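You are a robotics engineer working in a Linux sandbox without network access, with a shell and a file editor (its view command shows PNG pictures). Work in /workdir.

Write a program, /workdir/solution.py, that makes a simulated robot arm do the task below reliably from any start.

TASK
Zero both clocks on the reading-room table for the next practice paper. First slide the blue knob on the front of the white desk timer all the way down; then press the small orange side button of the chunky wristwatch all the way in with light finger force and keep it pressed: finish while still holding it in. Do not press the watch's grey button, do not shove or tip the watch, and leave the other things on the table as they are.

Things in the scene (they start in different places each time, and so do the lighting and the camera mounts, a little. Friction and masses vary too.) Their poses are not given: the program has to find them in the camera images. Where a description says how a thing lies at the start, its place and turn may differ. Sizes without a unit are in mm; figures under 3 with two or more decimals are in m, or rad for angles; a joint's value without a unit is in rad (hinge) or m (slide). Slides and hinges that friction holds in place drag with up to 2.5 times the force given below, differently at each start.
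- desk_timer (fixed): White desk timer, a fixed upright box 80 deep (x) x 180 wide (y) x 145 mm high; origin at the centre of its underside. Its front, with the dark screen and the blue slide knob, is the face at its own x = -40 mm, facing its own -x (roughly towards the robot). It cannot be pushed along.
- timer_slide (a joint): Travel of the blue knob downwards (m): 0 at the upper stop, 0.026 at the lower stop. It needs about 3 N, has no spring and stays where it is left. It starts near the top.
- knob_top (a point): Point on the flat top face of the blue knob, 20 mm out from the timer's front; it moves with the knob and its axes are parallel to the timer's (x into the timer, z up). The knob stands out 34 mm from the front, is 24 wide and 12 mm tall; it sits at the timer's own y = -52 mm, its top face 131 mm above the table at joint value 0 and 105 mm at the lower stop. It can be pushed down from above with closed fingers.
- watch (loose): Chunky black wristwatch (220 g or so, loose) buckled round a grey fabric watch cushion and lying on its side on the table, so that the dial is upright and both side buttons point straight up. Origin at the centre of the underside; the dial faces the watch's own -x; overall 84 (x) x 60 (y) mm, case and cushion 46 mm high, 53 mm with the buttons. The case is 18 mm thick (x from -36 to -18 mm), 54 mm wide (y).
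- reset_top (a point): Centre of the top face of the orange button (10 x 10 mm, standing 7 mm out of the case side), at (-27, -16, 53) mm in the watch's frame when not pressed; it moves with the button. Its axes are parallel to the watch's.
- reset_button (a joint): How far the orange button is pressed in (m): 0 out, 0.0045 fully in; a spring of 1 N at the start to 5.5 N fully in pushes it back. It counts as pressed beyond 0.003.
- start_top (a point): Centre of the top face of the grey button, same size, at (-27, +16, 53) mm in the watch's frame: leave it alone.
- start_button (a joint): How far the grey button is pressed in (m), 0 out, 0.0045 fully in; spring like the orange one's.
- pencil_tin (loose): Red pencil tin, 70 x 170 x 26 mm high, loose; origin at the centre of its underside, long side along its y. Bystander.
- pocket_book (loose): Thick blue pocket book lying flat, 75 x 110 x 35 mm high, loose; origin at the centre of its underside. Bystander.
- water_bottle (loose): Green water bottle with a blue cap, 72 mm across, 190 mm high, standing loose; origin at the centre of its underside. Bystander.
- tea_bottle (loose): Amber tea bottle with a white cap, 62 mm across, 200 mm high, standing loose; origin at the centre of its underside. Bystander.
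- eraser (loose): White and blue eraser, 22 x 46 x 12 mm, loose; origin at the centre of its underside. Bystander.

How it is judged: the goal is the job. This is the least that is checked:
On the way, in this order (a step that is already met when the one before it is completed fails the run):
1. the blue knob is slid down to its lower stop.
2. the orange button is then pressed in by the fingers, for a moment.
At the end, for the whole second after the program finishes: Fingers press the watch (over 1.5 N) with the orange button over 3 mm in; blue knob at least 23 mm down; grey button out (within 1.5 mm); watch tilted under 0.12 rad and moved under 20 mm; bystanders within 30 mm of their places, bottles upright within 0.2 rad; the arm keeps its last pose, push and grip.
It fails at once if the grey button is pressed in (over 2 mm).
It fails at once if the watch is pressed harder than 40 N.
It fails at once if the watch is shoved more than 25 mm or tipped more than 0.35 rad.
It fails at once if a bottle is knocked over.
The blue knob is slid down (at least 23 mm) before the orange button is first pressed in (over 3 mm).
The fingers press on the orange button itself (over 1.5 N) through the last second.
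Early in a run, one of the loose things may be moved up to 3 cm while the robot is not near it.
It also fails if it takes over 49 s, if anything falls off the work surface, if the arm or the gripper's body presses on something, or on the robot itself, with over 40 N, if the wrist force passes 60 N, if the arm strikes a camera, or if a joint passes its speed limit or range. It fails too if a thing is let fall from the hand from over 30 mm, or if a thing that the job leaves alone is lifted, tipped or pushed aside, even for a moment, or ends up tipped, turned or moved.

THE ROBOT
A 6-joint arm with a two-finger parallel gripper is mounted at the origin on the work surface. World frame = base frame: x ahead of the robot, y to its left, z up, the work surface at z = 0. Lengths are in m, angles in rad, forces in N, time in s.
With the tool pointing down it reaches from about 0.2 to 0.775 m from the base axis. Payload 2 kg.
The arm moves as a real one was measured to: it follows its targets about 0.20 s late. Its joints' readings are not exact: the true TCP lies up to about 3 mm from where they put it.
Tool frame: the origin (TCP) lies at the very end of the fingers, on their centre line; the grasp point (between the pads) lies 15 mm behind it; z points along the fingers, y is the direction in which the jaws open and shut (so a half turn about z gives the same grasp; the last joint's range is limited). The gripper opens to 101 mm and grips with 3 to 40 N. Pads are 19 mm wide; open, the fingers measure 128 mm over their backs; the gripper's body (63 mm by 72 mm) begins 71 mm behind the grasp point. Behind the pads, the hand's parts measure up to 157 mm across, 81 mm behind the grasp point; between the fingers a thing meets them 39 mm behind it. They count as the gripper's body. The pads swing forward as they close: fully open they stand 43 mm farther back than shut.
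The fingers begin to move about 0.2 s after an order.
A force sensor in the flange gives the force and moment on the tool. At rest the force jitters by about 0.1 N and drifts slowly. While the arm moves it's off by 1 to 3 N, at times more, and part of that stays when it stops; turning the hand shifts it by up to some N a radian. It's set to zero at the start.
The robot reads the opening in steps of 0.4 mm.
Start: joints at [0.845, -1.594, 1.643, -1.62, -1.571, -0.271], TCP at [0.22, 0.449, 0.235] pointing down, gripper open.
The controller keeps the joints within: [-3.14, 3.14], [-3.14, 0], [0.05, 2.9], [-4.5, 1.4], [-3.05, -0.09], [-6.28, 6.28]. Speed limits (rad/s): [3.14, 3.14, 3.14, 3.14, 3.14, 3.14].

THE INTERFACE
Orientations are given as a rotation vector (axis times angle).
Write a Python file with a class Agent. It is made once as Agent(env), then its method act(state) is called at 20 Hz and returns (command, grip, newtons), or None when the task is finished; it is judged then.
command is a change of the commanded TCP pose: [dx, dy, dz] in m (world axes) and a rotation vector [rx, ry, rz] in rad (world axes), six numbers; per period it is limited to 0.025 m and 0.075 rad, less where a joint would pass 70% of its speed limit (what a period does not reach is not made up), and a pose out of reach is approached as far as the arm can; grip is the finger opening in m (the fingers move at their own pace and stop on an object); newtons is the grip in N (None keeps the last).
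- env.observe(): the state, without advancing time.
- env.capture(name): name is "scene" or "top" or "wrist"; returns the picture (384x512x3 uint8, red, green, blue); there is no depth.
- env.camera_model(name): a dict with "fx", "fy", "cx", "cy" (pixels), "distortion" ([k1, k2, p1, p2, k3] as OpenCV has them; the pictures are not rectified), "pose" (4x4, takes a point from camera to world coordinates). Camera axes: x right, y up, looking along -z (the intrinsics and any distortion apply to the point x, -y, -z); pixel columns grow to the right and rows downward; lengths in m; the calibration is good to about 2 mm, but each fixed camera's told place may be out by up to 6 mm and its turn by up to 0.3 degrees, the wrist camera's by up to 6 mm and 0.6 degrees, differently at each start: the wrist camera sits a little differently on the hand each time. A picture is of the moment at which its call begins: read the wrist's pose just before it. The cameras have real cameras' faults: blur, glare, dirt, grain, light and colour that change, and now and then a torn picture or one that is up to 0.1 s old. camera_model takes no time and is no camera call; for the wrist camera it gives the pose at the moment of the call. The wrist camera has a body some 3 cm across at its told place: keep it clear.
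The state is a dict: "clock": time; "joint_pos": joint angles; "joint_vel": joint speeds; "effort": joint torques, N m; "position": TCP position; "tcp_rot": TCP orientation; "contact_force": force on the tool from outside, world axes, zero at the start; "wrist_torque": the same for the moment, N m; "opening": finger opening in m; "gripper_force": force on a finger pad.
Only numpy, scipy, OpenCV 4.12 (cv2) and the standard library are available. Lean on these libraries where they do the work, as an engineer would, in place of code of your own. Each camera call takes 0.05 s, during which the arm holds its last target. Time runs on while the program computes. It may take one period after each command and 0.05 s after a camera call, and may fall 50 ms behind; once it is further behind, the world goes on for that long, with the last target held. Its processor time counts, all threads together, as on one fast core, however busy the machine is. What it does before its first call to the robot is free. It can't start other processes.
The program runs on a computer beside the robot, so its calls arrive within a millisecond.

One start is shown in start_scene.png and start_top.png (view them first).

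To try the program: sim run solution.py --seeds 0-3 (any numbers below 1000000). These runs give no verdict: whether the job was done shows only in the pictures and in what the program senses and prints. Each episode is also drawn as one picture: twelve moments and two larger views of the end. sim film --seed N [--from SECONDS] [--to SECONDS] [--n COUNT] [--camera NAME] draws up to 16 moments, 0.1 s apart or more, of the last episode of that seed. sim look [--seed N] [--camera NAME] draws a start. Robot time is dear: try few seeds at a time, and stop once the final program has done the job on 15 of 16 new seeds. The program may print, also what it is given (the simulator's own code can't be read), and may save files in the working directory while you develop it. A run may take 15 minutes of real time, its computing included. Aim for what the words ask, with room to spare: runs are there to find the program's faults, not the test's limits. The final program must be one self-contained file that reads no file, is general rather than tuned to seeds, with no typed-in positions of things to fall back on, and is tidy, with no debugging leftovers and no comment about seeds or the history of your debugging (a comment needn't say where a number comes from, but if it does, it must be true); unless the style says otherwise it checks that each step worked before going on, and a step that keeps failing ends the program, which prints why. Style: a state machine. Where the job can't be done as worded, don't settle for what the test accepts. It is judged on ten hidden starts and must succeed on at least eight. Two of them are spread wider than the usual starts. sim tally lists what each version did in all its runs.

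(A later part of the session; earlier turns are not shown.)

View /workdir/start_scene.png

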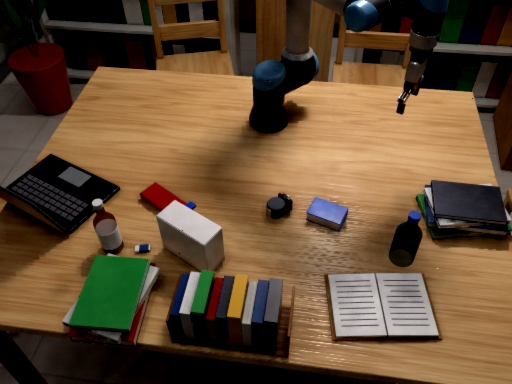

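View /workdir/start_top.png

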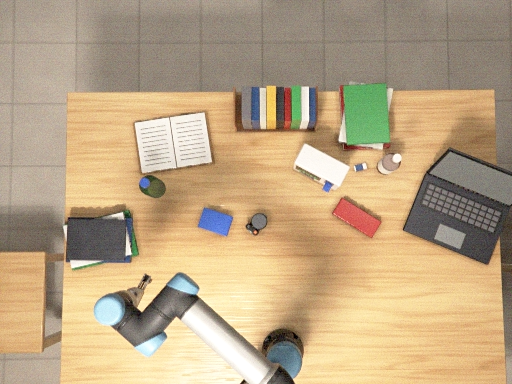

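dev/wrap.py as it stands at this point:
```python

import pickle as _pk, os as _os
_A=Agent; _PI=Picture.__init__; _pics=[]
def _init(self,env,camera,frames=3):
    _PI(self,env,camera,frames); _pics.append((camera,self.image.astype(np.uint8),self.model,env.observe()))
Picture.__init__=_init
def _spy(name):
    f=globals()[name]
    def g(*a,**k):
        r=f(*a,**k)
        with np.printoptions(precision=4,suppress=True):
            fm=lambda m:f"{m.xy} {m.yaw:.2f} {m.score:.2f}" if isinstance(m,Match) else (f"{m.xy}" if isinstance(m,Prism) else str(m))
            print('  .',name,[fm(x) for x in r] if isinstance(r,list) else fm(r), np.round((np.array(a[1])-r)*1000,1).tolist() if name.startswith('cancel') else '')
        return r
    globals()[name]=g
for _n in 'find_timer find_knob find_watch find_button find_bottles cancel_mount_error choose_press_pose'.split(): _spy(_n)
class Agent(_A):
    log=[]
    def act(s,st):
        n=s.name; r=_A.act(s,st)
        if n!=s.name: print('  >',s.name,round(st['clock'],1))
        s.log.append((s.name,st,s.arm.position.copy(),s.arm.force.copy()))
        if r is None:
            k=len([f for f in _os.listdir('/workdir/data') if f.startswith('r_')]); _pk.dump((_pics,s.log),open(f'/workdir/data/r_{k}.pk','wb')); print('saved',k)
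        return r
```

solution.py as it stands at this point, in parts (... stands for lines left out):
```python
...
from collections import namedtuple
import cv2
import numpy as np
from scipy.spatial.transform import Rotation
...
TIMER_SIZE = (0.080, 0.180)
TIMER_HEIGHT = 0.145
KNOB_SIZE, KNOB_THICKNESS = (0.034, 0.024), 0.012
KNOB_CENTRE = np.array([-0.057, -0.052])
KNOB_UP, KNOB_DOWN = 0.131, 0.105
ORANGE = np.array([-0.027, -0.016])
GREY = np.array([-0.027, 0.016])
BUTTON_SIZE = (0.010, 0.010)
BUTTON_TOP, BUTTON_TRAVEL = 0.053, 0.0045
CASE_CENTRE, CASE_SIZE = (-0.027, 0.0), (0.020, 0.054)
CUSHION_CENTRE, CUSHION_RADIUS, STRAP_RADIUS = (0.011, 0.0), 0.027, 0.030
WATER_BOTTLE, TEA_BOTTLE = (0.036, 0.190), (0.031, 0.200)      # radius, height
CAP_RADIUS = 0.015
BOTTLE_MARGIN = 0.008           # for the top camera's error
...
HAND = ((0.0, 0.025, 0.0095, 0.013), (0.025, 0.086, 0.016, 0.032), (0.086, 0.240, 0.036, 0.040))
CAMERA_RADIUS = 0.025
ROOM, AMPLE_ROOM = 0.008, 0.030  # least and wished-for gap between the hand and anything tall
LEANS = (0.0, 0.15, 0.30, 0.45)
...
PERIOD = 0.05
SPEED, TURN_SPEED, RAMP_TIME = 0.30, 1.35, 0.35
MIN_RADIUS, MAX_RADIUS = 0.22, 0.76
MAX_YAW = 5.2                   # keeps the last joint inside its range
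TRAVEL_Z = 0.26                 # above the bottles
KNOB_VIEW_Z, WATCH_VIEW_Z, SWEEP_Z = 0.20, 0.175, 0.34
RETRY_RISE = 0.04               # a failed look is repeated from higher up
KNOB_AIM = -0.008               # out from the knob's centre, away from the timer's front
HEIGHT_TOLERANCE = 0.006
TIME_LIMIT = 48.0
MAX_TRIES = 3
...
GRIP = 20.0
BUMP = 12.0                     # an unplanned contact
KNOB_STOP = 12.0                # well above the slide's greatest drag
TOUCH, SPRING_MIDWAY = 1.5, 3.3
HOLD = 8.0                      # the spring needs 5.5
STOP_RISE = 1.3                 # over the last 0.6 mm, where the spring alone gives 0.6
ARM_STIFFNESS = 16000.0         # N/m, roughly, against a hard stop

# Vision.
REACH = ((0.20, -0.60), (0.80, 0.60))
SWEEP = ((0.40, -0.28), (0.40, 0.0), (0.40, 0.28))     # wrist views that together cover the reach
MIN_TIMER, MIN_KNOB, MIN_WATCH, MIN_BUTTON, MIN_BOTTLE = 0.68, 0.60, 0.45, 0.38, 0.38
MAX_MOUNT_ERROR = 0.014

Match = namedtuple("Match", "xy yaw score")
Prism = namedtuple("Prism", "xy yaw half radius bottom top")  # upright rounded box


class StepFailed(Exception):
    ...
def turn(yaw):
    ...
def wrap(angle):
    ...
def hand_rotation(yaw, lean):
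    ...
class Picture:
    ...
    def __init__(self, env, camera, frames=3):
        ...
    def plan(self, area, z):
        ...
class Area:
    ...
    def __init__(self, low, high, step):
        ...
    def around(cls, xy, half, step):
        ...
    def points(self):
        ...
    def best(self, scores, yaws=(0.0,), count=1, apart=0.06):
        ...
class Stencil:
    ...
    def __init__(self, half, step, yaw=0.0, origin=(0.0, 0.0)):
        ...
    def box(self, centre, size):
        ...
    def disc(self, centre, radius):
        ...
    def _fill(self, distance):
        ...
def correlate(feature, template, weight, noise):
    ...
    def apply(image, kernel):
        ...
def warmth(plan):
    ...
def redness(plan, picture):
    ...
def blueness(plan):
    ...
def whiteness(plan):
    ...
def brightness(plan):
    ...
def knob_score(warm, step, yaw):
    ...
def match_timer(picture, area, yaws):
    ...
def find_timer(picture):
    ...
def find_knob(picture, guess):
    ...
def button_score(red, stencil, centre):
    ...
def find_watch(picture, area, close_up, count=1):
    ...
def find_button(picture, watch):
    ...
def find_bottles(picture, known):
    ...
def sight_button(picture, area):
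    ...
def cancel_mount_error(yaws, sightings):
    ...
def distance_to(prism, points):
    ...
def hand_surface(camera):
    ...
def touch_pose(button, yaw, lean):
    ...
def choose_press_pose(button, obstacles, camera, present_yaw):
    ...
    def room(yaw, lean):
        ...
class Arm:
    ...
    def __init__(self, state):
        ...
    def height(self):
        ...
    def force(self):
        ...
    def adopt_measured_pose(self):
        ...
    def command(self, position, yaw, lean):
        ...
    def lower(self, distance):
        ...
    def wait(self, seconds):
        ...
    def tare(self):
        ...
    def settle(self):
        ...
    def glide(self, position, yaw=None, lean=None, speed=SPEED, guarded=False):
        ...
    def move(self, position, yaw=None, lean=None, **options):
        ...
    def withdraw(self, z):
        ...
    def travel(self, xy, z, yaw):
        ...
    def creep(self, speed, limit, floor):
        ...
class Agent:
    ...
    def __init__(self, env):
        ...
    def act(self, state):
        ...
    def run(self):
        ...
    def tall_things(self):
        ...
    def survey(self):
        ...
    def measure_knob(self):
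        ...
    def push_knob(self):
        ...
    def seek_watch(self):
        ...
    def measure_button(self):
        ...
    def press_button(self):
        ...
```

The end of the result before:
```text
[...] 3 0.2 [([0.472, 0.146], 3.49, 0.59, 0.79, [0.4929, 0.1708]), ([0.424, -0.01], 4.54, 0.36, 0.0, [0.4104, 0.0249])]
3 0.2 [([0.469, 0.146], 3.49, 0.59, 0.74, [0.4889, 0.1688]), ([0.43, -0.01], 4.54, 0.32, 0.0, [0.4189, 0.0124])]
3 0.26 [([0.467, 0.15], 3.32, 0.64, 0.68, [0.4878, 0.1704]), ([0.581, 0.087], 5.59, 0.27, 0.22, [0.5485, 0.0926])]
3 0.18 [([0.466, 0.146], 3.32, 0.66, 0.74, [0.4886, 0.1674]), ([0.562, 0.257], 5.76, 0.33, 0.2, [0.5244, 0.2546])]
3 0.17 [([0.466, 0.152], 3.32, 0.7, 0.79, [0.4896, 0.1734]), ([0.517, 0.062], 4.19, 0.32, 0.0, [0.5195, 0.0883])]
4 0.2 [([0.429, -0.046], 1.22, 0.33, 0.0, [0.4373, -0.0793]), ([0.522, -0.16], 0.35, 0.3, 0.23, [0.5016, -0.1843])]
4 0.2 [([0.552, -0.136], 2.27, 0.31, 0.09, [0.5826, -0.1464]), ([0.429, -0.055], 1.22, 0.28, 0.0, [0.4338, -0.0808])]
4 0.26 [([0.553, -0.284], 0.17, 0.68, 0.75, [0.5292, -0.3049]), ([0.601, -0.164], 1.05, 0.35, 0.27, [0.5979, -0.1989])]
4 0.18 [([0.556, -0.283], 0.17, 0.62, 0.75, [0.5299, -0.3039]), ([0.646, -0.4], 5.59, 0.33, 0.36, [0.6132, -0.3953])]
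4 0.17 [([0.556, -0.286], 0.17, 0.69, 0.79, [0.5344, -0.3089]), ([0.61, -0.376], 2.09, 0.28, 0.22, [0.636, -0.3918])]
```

```bash
cd /workdir; sed -i 's/0.68, 0.60, 0.45, 0.38, 0.38/0.68, 0.60, 0.46, 0.50, 0.38/' solution.py; cat solution.py dev/wrap.py > dev/run.py; for s in 9 10; do sim run dev/run.py --seeds $s; done;python3 -c "
import pickle,cv2,numpy as np
R=[]
for k in (5,6):
    P,L=pickle.load(open(f'data/r_{k}.pk','rb'))
    w=[p[1][...,::-1] for p in P if p[0]=='wrist']; w=w[:2]+w[-3:]
    R.append(np.hstack([i[40:300,110:430] for i in w]))
cv2.imwrite('m.png',np.vstack(R))"; cat solution.py
```

View /workdir/m.png

```text
seed 9: ran (33.02 s, 2.27 s of it while the program computed)
  peaks (forces smoothed over 0.04 s; joint_speed as a share of its limit): {'wrist_N': 17.06, 'joint_speed': 0.44}
  printed:
      . find_timer [ 0.579 -0.081] 0.26 0.86 
      . find_watch ['[0.504 0.344] 4.54 0.55', '[0.24  0.336] 0.35 0.53', '[ 0.424 -0.22 ] 4.89 0.48', '[0.48 0.58] 1.57 0.48', '[ 0.616 -0.092] 0.00 0.47'] 
      . find_bottles ['[ 0.424 -0.248]', '[ 0.656 -0.368]'] 
      > measure knob 0.1
      . find_knob [ 0.574 -0.082] 0.26 0.86 
      . find_knob [ 0.572 -0.084] 0.26 0.89 
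      . cancel_mount_error [ 0.574 -0.084] [[0.0, 2.0], [-2.0, -0.0]]
      > push knob 7.5
    knob is down: stop felt at a height of 103.0 mm
      > seek watch 15.4
      . find_watch ['[0.495 0.347] 4.54 0.74', '[0.456 0.395] 2.09 0.27'] 
      . find_button [0.4829 0.3784] 4.54 0.77 
      . find_bottles ['[0.592 0.452]', '[ 0.656 -0.368]'] 
      > measure button 18.0
      . find_watch ['[0.4954 0.3484] 4.54 0.75', '[0.4604 0.3984] 1.92 0.31'] 
      . find_button [0.4844 0.3782] 4.54 0.81 
      . find_watch ['[0.4954 0.3459] 4.54 0.74', '[0.5754 0.4459] 4.36 0.31'] 
      . find_button [0.4839 0.3732] 4.54 0.76 
      . cancel_mount_error [0.4856 0.3756] [[-1.2, 2.6], [-1.7, -2.4]]
      . choose_press_pose (np.float64(4.71238898038469), 0.0) 
      > press button 23.3
    holding the orange button at its stop: 8.1 N after 3.9 mm of spring travel
      > done 31.7
    saved 5
seed 9 drawn, picture: /workdir/pics/film_8_9.png
1 run
seed 10: ran (32.13 s, 2.48 s of it while the program computed)
  peaks (forces smoothed over 0.04 s; joint_speed as a share of its limit): {'wrist_N': 14.6, 'joint_speed': 0.41}
  printed:
      . find_timer [ 0.529 -0.143] -0.44 0.90 
      . find_watch ['[0.488 0.096] 2.62 0.73', '[ 0.676 -0.448] 5.41 0.49', '[0.216 0.336] 0.35 0.49', '[ 0.552 -0.172] 5.59 0.49', '[0.476 0.58 ] 1.57 0.48'] 
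      . find_bottles ['[0.536 0.452]', '[ 0.656 -0.424]'] 
      > measure knob 0.1
      . find_knob [ 0.528 -0.15 ] -0.44 0.89 
      . find_knob [ 0.537 -0.15 ] -0.44 0.88 
      . cancel_mount_error [ 0.5325 -0.1455] [[-4.5, -4.5], [4.5, -4.5]]
      > push knob 7.8
    knob is down: stop felt at a height of 103.1 mm
      > seek watch 15.6
      . find_watch ['[0.494 0.09 ] 2.62 0.70', '[0.461 0.21 ] 2.09 0.32'] 
      . find_button [0.5249 0.0889] 2.62 0.74 
      . find_bottles ['[0.536 0.452]', '[ 0.656 -0.424]'] 
      > measure button 17.6
      . find_watch ['[0.4949 0.0889] 2.62 0.68', '[0.5549 0.0989] 6.11 0.28'] 
      . find_button [0.5243 0.0882] 2.62 0.79 
      . find_watch ['[0.4849 0.0939] 2.62 0.70', '[0.4524 0.1889] 3.84 0.27'] 
      . find_button [0.5158 0.0957] 2.62 0.82 
      . cancel_mount_error [0.5222 0.0944] [[2.1, -6.2], [-6.4, 1.3]]
      . choose_press_pose (np.float64(1.0471975511965974), 0.0) 
      > press button 22.2
    holding the orange button at its stop: 8.6 N after 4.3 mm of spring travel
      > done 30.8
    saved 6
seed 10 drawn, picture: /workdir/pics/film_9_10.png
1 run
"""Slide the desk timer's blue knob down, then press and hold the watch's orange button.

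The top camera gives rough places.  Each target is then measured with the wrist camera
at two turns of the hand, which cancels the camera's mounting error.  Both pushes are
made with closed fingers and are ended and checked by the force sensor.
"""
from collections import namedtuple

import cv2
import numpy as np
from scipy.spatial.transform import Rotation

# Things (m), each in its own frame.
TIMER_SIZE = (0.080, 0.180)
TIMER_HEIGHT = 0.145
KNOB_SIZE, KNOB_THICKNESS = (0.034, 0.024), 0.012
KNOB_CENTRE = np.array([-0.057, -0.052])
KNOB_UP, KNOB_DOWN = 0.131, 0.105
ORANGE = np.array([-0.027, -0.016])
GREY = np.array([-0.027, 0.016])
BUTTON_SIZE = (0.010, 0.010)
BUTTON_TOP, BUTTON_TRAVEL = 0.053, 0.0045
CASE_CENTRE, CASE_SIZE = (-0.027, 0.0), (0.020, 0.054)
CUSHION_CENTRE, CUSHION_RADIUS, STRAP_RADIUS = (0.011, 0.0), 0.027, 0.030
WATER_BOTTLE, TEA_BOTTLE = (0.036, 0.190), (0.031, 0.200)      # radius, height
CAP_RADIUS = 0.015
BOTTLE_MARGIN = 0.008           # for the top camera's error

# The closed hand as boxes: from, to (behind the TCP), half thickness (x), half width (y).
HAND = ((0.0, 0.025, 0.0095, 0.013), (0.025, 0.086, 0.016, 0.032), (0.086, 0.240, 0.036, 0.040))
CAMERA_RADIUS = 0.025
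ROOM, AMPLE_ROOM = 0.008, 0.030  # least and wished-for gap between the hand and anything tall
LEANS = (0.0, 0.15, 0.30, 0.45)

# Motion.
PERIOD = 0.05
SPEED, TURN_SPEED, RAMP_TIME = 0.30, 1.35, 0.35
MIN_RADIUS, MAX_RADIUS = 0.22, 0.76
MAX_YAW = 5.2                   # keeps the last joint inside its range
TRAVEL_Z = 0.26                 # above the bottles
KNOB_VIEW_Z, WATCH_VIEW_Z, SWEEP_Z = 0.20, 0.175, 0.34
RETRY_RISE = 0.04               # a failed look is repeated from higher up
KNOB_AIM = -0.008               # out from the knob's centre, away from the timer's front
HEIGHT_TOLERANCE = 0.006
TIME_LIMIT = 48.0
MAX_TRIES = 3

# Forces (N).
GRIP = 20.0
BUMP = 12.0                     # an unplanned contact
KNOB_STOP = 12.0                # well above the slide's greatest drag
TOUCH, SPRING_MIDWAY = 1.5, 3.3
HOLD = 8.0                      # the spring needs 5.5
STOP_RISE = 1.3                 # over the last 0.6 mm, where the spring alone gives 0.6
ARM_STIFFNESS = 16000.0         # N/m, roughly, against a hard stop

# Vision.
REACH = ((0.20, -0.60), (0.80, 0.60))
SWEEP = ((0.40, -0.28), (0.40, 0.0), (0.40, 0.28))     # wrist views that together cover the reach
MIN_TIMER, MIN_KNOB, MIN_WATCH, MIN_BUTTON, MIN_BOTTLE = 0.68, 0.60, 0.46, 0.50, 0.38
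MAX_MOUNT_ERROR = 0.014

Match = namedtuple("Match", "xy yaw score")
Prism = namedtuple("Prism", "xy yaw half radius bottom top")  # upright rounded box


class StepFailed(Exception):
    """A step's check did not pass."""


def turn(yaw):
    c, s = np.cos(yaw), np.sin(yaw)
    return np.array([[c, -s], [s, c]])


def wrap(angle):
    return (angle + np.pi) % (2 * np.pi) - np.pi


def hand_rotation(yaw, lean):
    """Fingers down, tool x along yaw; a positive lean tips the hand's body towards tool x."""
    return Rotation.from_euler("ZYX", [yaw, lean, np.pi])


# ---------------------------------------------------------------- vision

class Picture:
    """The median of a few frames, which removes grain and torn frames."""

    def __init__(self, env, camera, frames=3):
        self.model = env.camera_model(camera)
        self.image = np.median([env.capture(camera) for _ in range(frames)], axis=0).astype(np.float32)

    def plan(self, area, z):
        """The picture as a map of the level plane at height z."""
        m = self.model
        pose = np.asarray(m["pose"])
        flip = np.diag([1.0, -1.0, -1.0])
        rot = flip @ pose[:3, :3].T
        to_world = np.array([[area.step, 0, area.low[0]], [0, area.step, area.low[1]], [0, 0, z]])
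        to_world[:, 2] -= pose[:3, 3]
        matrix = np.array([[m["fx"], 0, m["cx"]], [0, m["fy"], m["cy"]], [0, 0, 1]])
        u, v = cv2.initUndistortRectifyMap(matrix, np.asarray(m["distortion"], float), np.eye(3),
                                           np.linalg.inv(rot @ to_world), area.size, cv2.CV_32FC1)
        return cv2.remap(self.image, u, v, cv2.INTER_LINEAR, borderMode=cv2.BORDER_REPLICATE)


class Area:
    """A grid on the table: columns along x, rows along y."""

    def __init__(self, low, high, step):
        self.low, self.step = np.asarray(low, float), step
        self.size = tuple(int(n) + 1 for n in np.round((np.asarray(high) - self.low) / step))

    @classmethod
    def around(cls, xy, half, step):
        return cls(xy - half, xy + half, step)

    def points(self):
        cells = np.meshgrid(np.arange(self.size[0]), np.arange(self.size[1]))
        return self.low + self.step * np.stack(cells, -1)

    def best(self, scores, yaws=(0.0,), count=1, apart=0.06):
        """The highest separate peaks of a stack of score maps, one map for each yaw."""
        scores = np.asarray(scores)
        top, points, found = scores.max(0), self.points(), []
        for _ in range(count):
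            i, j = np.unravel_index(top.argmax(), top.shape)
            found.append(Match(points[i, j], yaws[scores[:, i, j].argmax()], float(top[i, j])))
            top[np.linalg.norm(points - points[i, j], axis=-1) < apart] = -1.0
        return found


class Stencil:
    """Draws soft-edged shapes, given in a turned frame, on a square template."""

    def __init__(self, half, step, yaw=0.0, origin=(0.0, 0.0)):
        n = int(np.ceil(half / step))
        axis = np.arange(-n, n + 1) * step
        self.points = np.stack(np.meshgrid(axis, axis), -1) @ turn(yaw) + origin
        self.step = step

    def box(self, centre, size):
        return self._fill((np.abs(self.points - centre) - np.asarray(size) / 2).max(-1))

    def disc(self, centre, radius):
        return self._fill(np.linalg.norm(self.points - centre, axis=-1) - radius)

    def _fill(self, distance):
        return np.clip(0.5 - distance / self.step, 0, 1)


def correlate(feature, template, weight, noise):
    """Weighted normalised correlation; contrast below `noise` counts for little."""
    def apply(image, kernel):
        return cv2.filter2D(image, -1, kernel.astype(np.float32), borderType=cv2.BORDER_REPLICATE)

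    weight = weight / weight.sum()
    template = template - (template * weight).sum()
    template /= np.sqrt((template ** 2 * weight).sum())
    variance = np.maximum(apply(feature ** 2, weight) - apply(feature, weight) ** 2, 0)
    return apply(feature, template * weight) / np.sqrt(variance + noise ** 2)


def warmth(plan):
    """High for wood and orange, near zero for white, grey and black, negative for blue."""
    return (plan[..., 0] - plan[..., 2]) / (plan[..., 0] + plan[..., 2] + 20)


def redness(plan, picture):
    """How much redder than the table, which fills most of a wrist picture."""
    red, green = picture.image[::4, ::4, 0] + 1, picture.image[::4, ::4, 1] + 1
    return np.maximum(plan[..., 0] - np.median(red / green) * plan[..., 1], 0) / np.median(red)


def blueness(plan):
    other = plan[..., :2].max(-1)
    return np.maximum(plan[..., 2] - other, 0) / (plan[..., 2] + other + 20)


def whiteness(plan):
    return np.log(plan.min(-1) + 10)


def brightness(plan):
    return np.log(plan[..., 0] + 10)


def knob_score(warm, step, yaw):
    s = Stencil(0.037, step, yaw)
    return correlate(warm, -s.box((0, 0), KNOB_SIZE), s.box((0, 0), np.add(KNOB_SIZE, 0.022)), 0.04)


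def match_timer(picture, area, yaws):
    """The knob's centre and the timer's yaw."""
    warm = warmth(picture.plan(area, (KNOB_UP + TIMER_HEIGHT) / 2))
    scores = []
    for yaw in yaws:
        s = Stencil(0.19, area.step, yaw, KNOB_CENTRE)
        front = s.box((-0.05, 0), (0.02, TIMER_SIZE[1]))
        weight = s.box((0, 0), np.add(TIMER_SIZE, 0.03)) * (1 - front)
        body = correlate(warm, -s.box((0, 0), TIMER_SIZE), weight, 0.01)
        scores.append((body + knob_score(warm, area.step, yaw)) / 2)
    return area.best(scores, yaws)[0]


def find_timer(picture):
    rough = match_timer(picture, Area(*REACH, 0.005), np.arange(-1.5, 1.51, 0.1))
    return match_timer(picture, Area.around(rough.xy, 0.19, 0.003), rough.yaw + np.linspace(-0.1, 0.1, 11))


def find_knob(picture, guess):
    area = Area.around(guess.xy, 0.06, 0.001)
    warm = warmth(picture.plan(area, KNOB_UP - 0.006))
    return area.best([knob_score(warm, area.step, guess.yaw)], [guess.yaw])[0]


def button_score(red, stencil, centre):
    return correlate(red, stencil.box(centre, BUTTON_SIZE), stencil.disc(centre, 0.012), 0.03)


def find_watch(picture, area, close_up, count=1):
    """Matches of the watch's origin and yaw, best first."""
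    z = BUTTON_TOP - 0.004
    plan = picture.plan(area, z)
    warm, red, bright = warmth(plan), redness(plan, picture), brightness(plan)
    camera = np.asarray(picture.model["pose"])[:3, 3]
    foot = (camera[:2] - area.points().mean((0, 1))) * z / camera[2]    # where the underside appears
    yaws, scores = np.radians(np.arange(0, 360, 10)), []
    for yaw in yaws:
        s = Stencil(0.062, area.step, yaw)
        levels = [share * foot @ turn(yaw) for share in (0.1, 0.45, 0.8)]
        whole = np.max([np.maximum(s.disc(shift + CUSHION_CENTRE, STRAP_RADIUS),
                                   s.box(shift + CASE_CENTRE, CASE_SIZE)) for shift in levels], axis=0)
        cushion = s.disc(levels[0] + CUSHION_CENTRE, CUSHION_RADIUS - 0.001)
        orange, grey = s.box(ORANGE, BUTTON_SIZE), s.box(GREY, BUTTON_SIZE)
        near = s.disc(levels[1], 0.054)
        terms = [correlate(warm, 2 * orange - whole, near, 0.01),
                 correlate(bright, orange + 0.5 * grey - whole, near * (1 - cushion), 0.03),
                 correlate(bright, cushion + orange + 0.7 * grey, whole, 0.05),
                 button_score(red, s, ORANGE) if close_up else np.zeros_like(warm)]
        scores.append(np.average(terms, axis=0, weights=(1, 1, 0.6, float(close_up))))
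    return area.best(scores, yaws, count)


def find_button(picture, watch):
    """The orange button's centre, close to where the watch's pose puts it."""
    expected = watch.xy + turn(watch.yaw) @ ORANGE
    area = Area.around(expected, 0.02, 0.0005)
    red = redness(picture.plan(area, BUTTON_TOP), picture)
    score = button_score(red, Stencil(0.013, area.step, watch.yaw), (0, 0))
    score[np.linalg.norm(area.points() - expected, axis=-1) > 0.007] = -1.0
    return area.best([score], [watch.yaw])[0]


def find_bottles(picture, known):
    """Round caps over round bodies, away from the `known` places of other things."""
    area = Area(*REACH, 0.004)
    s = Stencil(0.056, area.step)
    free = np.all([np.linalg.norm(area.points() - xy, axis=-1) > 0.05 for xy in known], axis=0)
    bodies = [brightness(plan) + 2 * warmth(plan) for plan in (picture.plan(area, z) for z in (0.02, 0.12))]
    bottles = []
    for (radius, height), cap_colour in ((WATER_BOTTLE, blueness), (TEA_BOTTLE, whiteness)):
        cap = correlate(cap_colour(picture.plan(area, height)), s.disc((0, 0), CAP_RADIUS),
                        s.disc((0, 0), CAP_RADIUS + 0.010), 0.03)
        body = np.mean([correlate(b, -s.disc((0, 0), radius), s.disc((0, 0), radius + 0.016), 0.04)
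                        for b in bodies], axis=0)
        match = area.best([free * (cap + body) / 2])[0]
        if match.score > MIN_BOTTLE:
            bottles.append(Prism(match.xy, 0.0, (0.0, 0.0), radius + BOTTLE_MARGIN, 0.0, height))
            free &= np.linalg.norm(area.points() - match.xy, axis=-1) > 2 * radius
    return bottles


def sight_button(picture, area):
    """The orange button's centre with the watch's yaw, or None if no match is convincing."""
    for watch in find_watch(picture, area, close_up=True, count=2):
        button = find_button(picture, watch)
        if watch.score > MIN_WATCH and button.score > MIN_BUTTON:
            return button
    return None
< truncated lines 340-362 >
... = np.linspace(-1, 1, 7)
    ring = np.array([(a, b) for a in edge for b in edge if max(abs(a), abs(b)) == 1])
    hand = [(x, y, -back) for start, end, *half in HAND
            for back in np.arange(start, end, 0.005) for x, y in ring * half]
    way_in = [camera - (0, 0, back) for back in np.arange(0, 0.12, 0.01)]
    return np.array(hand + way_in), np.array([0.0] * len(hand) + [CAMERA_RADIUS] * len(way_in))


def touch_pose(button, yaw, lean):
    """The TCP's place at first touch; a leaning tip is shifted to keep its low edge off the case."""
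    shift = -HAND[0][2] * lean / 0.9
    rise = min(abs(shift) + BUTTON_SIZE[0] / 2, HAND[0][2]) * np.tan(abs(lean))
    return np.append(button + turn(yaw) @ (shift, 0), BUTTON_TOP + rise)


def choose_press_pose(button, obstacles, camera, present_yaw):
    """The most upright yaw and lean that leave room, or else those that leave the most."""
    points, radii = hand_surface(camera)

    def room(yaw, lean):
        tip = touch_pose(button, yaw, lean) - (0, 0, BUTTON_TRAVEL)
        world = hand_rotation(yaw, lean).apply(points) + tip
        return min((distance_to(prism, world) - radii).min() for prism in obstacles)

    options = []
    for size in LEANS:
        for offset in np.radians(np.arange(-180, 180, 10)):
            for lean in sorted({size, -size}):
                gap = room(present_yaw + offset, lean)
                options.append((min(gap, AMPLE_ROOM) - 0.001 * abs(offset), gap, present_yaw + offset, lean))
        _, gap, yaw, lean = max(options)
        if gap >= ROOM:
            break
    return yaw, lean


# ---------------------------------------------------------------- the arm

class Arm:
    """Motions, as generators of one command for each period."""

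    def __init__(self, state):
        self.state = state
        self.zero = np.zeros(3)
        self.position, self.yaw, self.lean = np.array(state["position"], float), 0.0, 0.0
        self.adopt_measured_pose()

    @property
    def height(self):
        return float(self.state["position"][2])

    @property
    def force(self):
        return self.state["contact_force"] - self.zero

    def adopt_measured_pose(self):
        """At rest and in the free, the measured pose is the commanded one."""
        yaw, self.lean, _ = Rotation.from_rotvec(self.state["tcp_rot"]).as_euler("ZYX")
        self.position, self.yaw = np.array(self.state["position"], float), self.yaw + wrap(yaw - self.yaw)

    def command(self, position, yaw, lean):
        rotation = hand_rotation(yaw, lean) * hand_rotation(self.yaw, self.lean).inv()
        change = np.concatenate([position - self.position, rotation.as_rotvec()])
        self.position, self.yaw, self.lean = position, yaw, lean
        return change

    def lower(self, distance):
        return self.command(self.position - (0, 0, distance), self.yaw, self.lean)

    def wait(self, seconds):
        """Holds still and returns the mean force."""
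        forces = []
        for _ in range(round(seconds / PERIOD)):
            yield np.zeros(6)
            forces.append(self.force)
        return np.mean(forces, axis=0)

    def tare(self):
        self.zero = self.zero + (yield from self.wait(0.25))

    def settle(self):
        yield from self.wait(0.35)
        for _ in range(20):
            if np.abs(self.state["joint_vel"]).max() < 0.01:
                break
            yield np.zeros(6)

    def glide(self, position, yaw=None, lean=None, speed=SPEED, guarded=False):
        """A straight move with ramped speed; a guarded one stops at an unplanned contact."""
        yaw = self.yaw if yaw is None else self.yaw + wrap(yaw - self.yaw)
        if abs(yaw) > MAX_YAW:
            yaw -= np.sign(yaw) * 2 * np.pi
        start = np.array([*self.position, self.yaw, self.lean])
        way = np.array([*position, yaw, self.lean if lean is None else lean]) - start
        seconds = max(np.linalg.norm(way[:3]) / speed, np.linalg.norm(way[3:]) / TURN_SPEED, PERIOD)
        pace = np.convolve(np.ones(int(np.ceil(seconds / PERIOD))), np.ones(round(RAMP_TIME / PERIOD)))
        for share in np.cumsum(pace) / pace.sum():
            if guarded and np.linalg.norm(self.force) > BUMP:
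                yield self.lower(self.position[2] - self.height)
                raise StepFailed(f"unplanned contact at a height of {self.height * 1000:.0f} mm")
            pose = start + share * way
            yield self.command(pose[:3], pose[3], pose[4])

    def move(self, position, yaw=None, lean=None, **options):
        """Glides in the free, comes to rest and makes up anything that was not reached."""
        for _ in range(2):
            yield from self.glide(position, yaw, lean, **options)
            yield from self.settle()
            yaw, lean = self.yaw, self.lean
            miss = np.linalg.norm(self.state["position"] - self.position)
            twist = (Rotation.from_rotvec(self.state["tcp_rot"]) * hand_rotation(yaw, lean).inv()).magnitude()
            if miss < 0.001 and twist < 0.01:
                return
            self.adopt_measured_pose()
        raise StepFailed("the arm does not reach its target")

    def withdraw(self, z):
        """Backs out along the fingers up to height z."""
        if self.position[2] < z - 0.001:
            axis = hand_rotation(self.yaw, self.lean).apply((0, 0, -1))
            yield from self.glide(self.position + axis * (z - self.position[2]) / axis[2])

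    def travel(self, xy, z, yaw):
        """Goes upright to a place, passing over the bottles unless it is close by."""
        if np.linalg.norm(xy - self.position[:2]) > 0.04:
            yield from self.withdraw(TRAVEL_Z)
            yield from self.glide((*xy, max(z, TRAVEL_Z)), yaw, 0.0)
        else:
            yield from self.withdraw(z)
        yield from self.move((*xy, z), yaw, 0.0)

    def creep(self, speed, limit, floor):
        """Goes down until the upward force passes `limit`; returns the (height, force) pairs met."""
        trace = [(self.height, self.force[2])]
        while self.force[2] < limit:
            if self.position[2] < floor:
                raise StepFailed(f"no push of {limit} N was felt down to {self.height * 1000:.0f} mm")
            if np.linalg.norm(self.force[:2]) > BUMP:
                raise StepFailed(f"a sideways push at a height of {self.height * 1000:.0f} mm")
            yield self.lower(speed * PERIOD)
            trace.append((self.height, self.force[2]))
        return trace


# ---------------------------------------------------------------- the job

class Agent:
    """A state machine.  Each state is a generator of commands that returns the next state's name."""

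    def __init__(self, env):
        self.env = env
        self.arm = None
        self.knob = None            # its centre, with the timer's yaw
        self.button = None          # its centre
        self.bottles = []
        self.lookouts = []          # places from which to look for the watch
        self.states = {             # name: (state, where to resume if it fails)
            "survey": (self.survey, "survey"),
            "measure knob": (self.measure_knob, "measure knob"),
            "push knob": (self.push_knob, "measure knob"),
            "seek watch": (self.seek_watch, "seek watch"),
            "measure button": (self.measure_button, "seek watch"),
            "press button": (self.press_button, "measure button"),
        }
        self.failures = dict.fromkeys(self.states, 0)
        self.name = "survey"
        self.commands = self.run()

    def act(self, state):
        if state["clock"] > TIME_LIMIT:
            print(f"giving up: out of time in '{self.name}'")
            return None
        self.arm = self.arm or Arm(state)
        self.arm.state = state
        command = next(self.commands, None)
        return None if command is None else (command, 0.0, GRIP)

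    def run(self):
        while self.name != "done":
            state, resume = self.states[self.name]
            try:
                self.name = yield from state()
            except StepFailed as why:
                self.failures[self.name] += 1
                print(f"'{self.name}' failed: {why}")
                yield from self.arm.withdraw(WATCH_VIEW_Z)
                if self.failures[self.name] == MAX_TRIES:
                    print(f"giving up: '{self.name}' failed {MAX_TRIES} times")
                    return
                self.name = resume

    def tall_things(self):
        xy, yaw, _ = self.knob
        return [Prism(xy - turn(yaw) @ KNOB_CENTRE, yaw, np.divide(TIMER_SIZE, 2), 0.0, 0.0, TIMER_HEIGHT),
                Prism(xy, yaw, np.divide(KNOB_SIZE, 2), 0.0, KNOB_DOWN - KNOB_THICKNESS, KNOB_DOWN),
                *self.bottles]

    def survey(self):
        """Rough places of the timer, the watch and the bottles from the top camera."""
        yield from self.arm.wait(0.1)
        picture = Picture(self.env, "top", frames=5)
        self.knob = find_timer(picture)
        if self.knob.score < MIN_TIMER:
            raise StepFailed("the top camera does not show the timer")
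        guesses = [watch.xy for watch in find_watch(picture, Area(*REACH, 0.004), close_up=False, count=5)
                   if MIN_RADIUS < np.linalg.norm(watch.xy) < MAX_RADIUS
                   and np.linalg.norm(watch.xy - self.arm.position[:2]) > 0.10][:1]     # not the fingers
        self.bottles = find_bottles(picture, [self.knob.xy, *guesses])
        sweep = sorted(np.array(SWEEP), key=lambda xy: sum(np.linalg.norm(xy - guess) for guess in guesses))
        self.lookouts = [(xy, TRAVEL_Z, Area.around(xy, 0.12, 0.003)) for xy in guesses]
        self.lookouts += [(xy, SWEEP_Z, Area.around(xy + (0.08, 0), 0.24, 0.004)) for xy in sweep]
        return "measure knob"

    def measure_knob(self):
        """Two views of the knob, both with the timer's white front behind it."""
        yaws, sightings = self.knob.yaw + np.radians([135, 225]), []
        for yaw in yaws:
            yield from self.arm.travel(self.knob.xy, KNOB_VIEW_Z + RETRY_RISE * self.failures[self.name], yaw)
            knob = find_knob(Picture(self.env, "wrist"), self.knob)
            if knob.score < MIN_KNOB:
                raise StepFailed("the wrist camera does not show the knob")
            sightings.append(knob.xy)
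        self.knob = self.knob._replace(xy=cancel_mount_error(yaws, sightings))
        return "push knob"

    def push_knob(self):
        """Pushes the knob down until its stop is felt, which must be at the stop's height."""
        arm = self.arm
        aim = self.knob.xy + turn(self.knob.yaw) @ (KNOB_AIM, 0)
        yield from arm.move((*aim, TIMER_HEIGHT + HEIGHT_TOLERANCE), self.knob.yaw + np.pi)
        yield from arm.tare()
        yield from arm.glide((*aim, KNOB_DOWN + HEIGHT_TOLERANCE), speed=0.022, guarded=True)
        yield from arm.creep(0.003, KNOB_STOP, KNOB_DOWN - HEIGHT_TOLERANCE - 0.002)
        stop = arm.height
        if abs(stop - KNOB_DOWN) > HEIGHT_TOLERANCE:
            raise StepFailed(f"the push ended at {stop * 1000:.0f} mm, which is not the lower stop")
        print(f"knob is down: stop felt at a height of {stop * 1000:.1f} mm")
        yield from arm.withdraw(TRAVEL_Z)
        return "seek watch"

    def seek_watch(self):
        """Finds the watch afresh with the wrist camera, as it may have been moved."""
        top = Picture(self.env, "top")
        for index, (xy, z, area) in enumerate(self.lookouts):
            yield from self.arm.travel(xy, z, np.pi)
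            button = sight_button(Picture(self.env, "wrist"), area)
            if button is not None:
                self.lookouts.insert(0, self.lookouts.pop(index))
                self.button = button.xy
                watch = button.xy - turn(button.yaw) @ ORANGE
                self.bottles = [bottle for bottle in self.bottles + find_bottles(top, [self.knob.xy, watch])
                                if np.linalg.norm(bottle.xy - watch) > 0.05]
                return "measure button"
        raise StepFailed("the wrist camera does not show the watch")

    def measure_button(self):
        """Two views of the button from the side away from the nearest tall thing."""
        angles = np.radians(np.arange(0, 360, 15))
        ring = np.column_stack([self.button + 0.03 * np.column_stack([np.cos(angles), np.sin(angles)]),
                                np.full(len(angles), KNOB_DOWN)])
        away = angles[np.min([distance_to(prism, ring) for prism in self.tall_things()], axis=0).argmax()]
        yaws = sorted((away - np.pi / 3, away + np.pi / 3), key=lambda yaw: abs(wrap(yaw - self.arm.yaw)))
        sightings = []
        for yaw in yaws:
            yield from self.arm.travel(self.button, WATCH_VIEW_Z + RETRY_RISE * self.failures[self.name], yaw)
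            button = sight_button(Picture(self.env, "wrist"), Area.around(self.button, 0.10, 0.0025))
            if button is None:
                raise StepFailed("the wrist camera does not show the orange button")
            sightings.append(button.xy)
        self.button = cancel_mount_error(yaws, sightings)
        return "press button"

    def press_button(self):
        """Presses through the spring's travel to the button's stop, and holds a light force."""
        arm = self.arm
        camera = np.asarray(self.env.camera_model("wrist")["pose"])[:3, 3] - arm.position
        camera = hand_rotation(arm.yaw, arm.lean).inv().apply(camera)
        yaw, lean = choose_press_pose(self.button, self.tall_things(), camera, arm.yaw)
        touch = touch_pose(self.button, yaw, lean)
        hover = touch + (0, 0, HEIGHT_TOLERANCE)
        axis = hand_rotation(yaw, lean).apply((0, 0, -1))
        yield from arm.move(hover + axis * (WATCH_VIEW_Z - hover[2]) / axis[2], yaw, lean)
        yield from arm.tare()
        yield from arm.move(hover, speed=0.11, guarded=True)
        yield from arm.tare()

        floor = touch[2] - BUTTON_TRAVEL - HEIGHT_TOLERANCE - 0.002
        trace = yield from arm.creep(0.004, SPRING_MIDWAY, floor)
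        trace += yield from arm.creep(0.001, HOLD - 1.5, floor)
        for _ in range(8):
            yield from arm.wait(0.25)
            push = (yield from arm.wait(0.15))[2]
            if abs(push - HOLD) < 0.7:
                break
            yield arm.lower(np.clip((HOLD - push) / ARM_STIFFNESS, -0.0003, 0.0003))

        # The button gives way softly over its travel; only at its stop does the force rise steeply.
        heights, forces = np.transpose(trace)
        travel = heights[forces < TOUCH].min() - arm.height
        rise = push - forces[np.argsort(np.abs(heights - arm.height - 0.0006))[:5]].mean()
        if travel < BUTTON_TRAVEL / 2 or rise < STOP_RISE:
            raise StepFailed(f"{push:.1f} N after {travel * 1000:.1f} mm is not the button at its stop")
        print(f"holding the orange button at its stop: {push:.1f} N after {travel * 1000:.1f} mm of spring travel")
        return "done"
```

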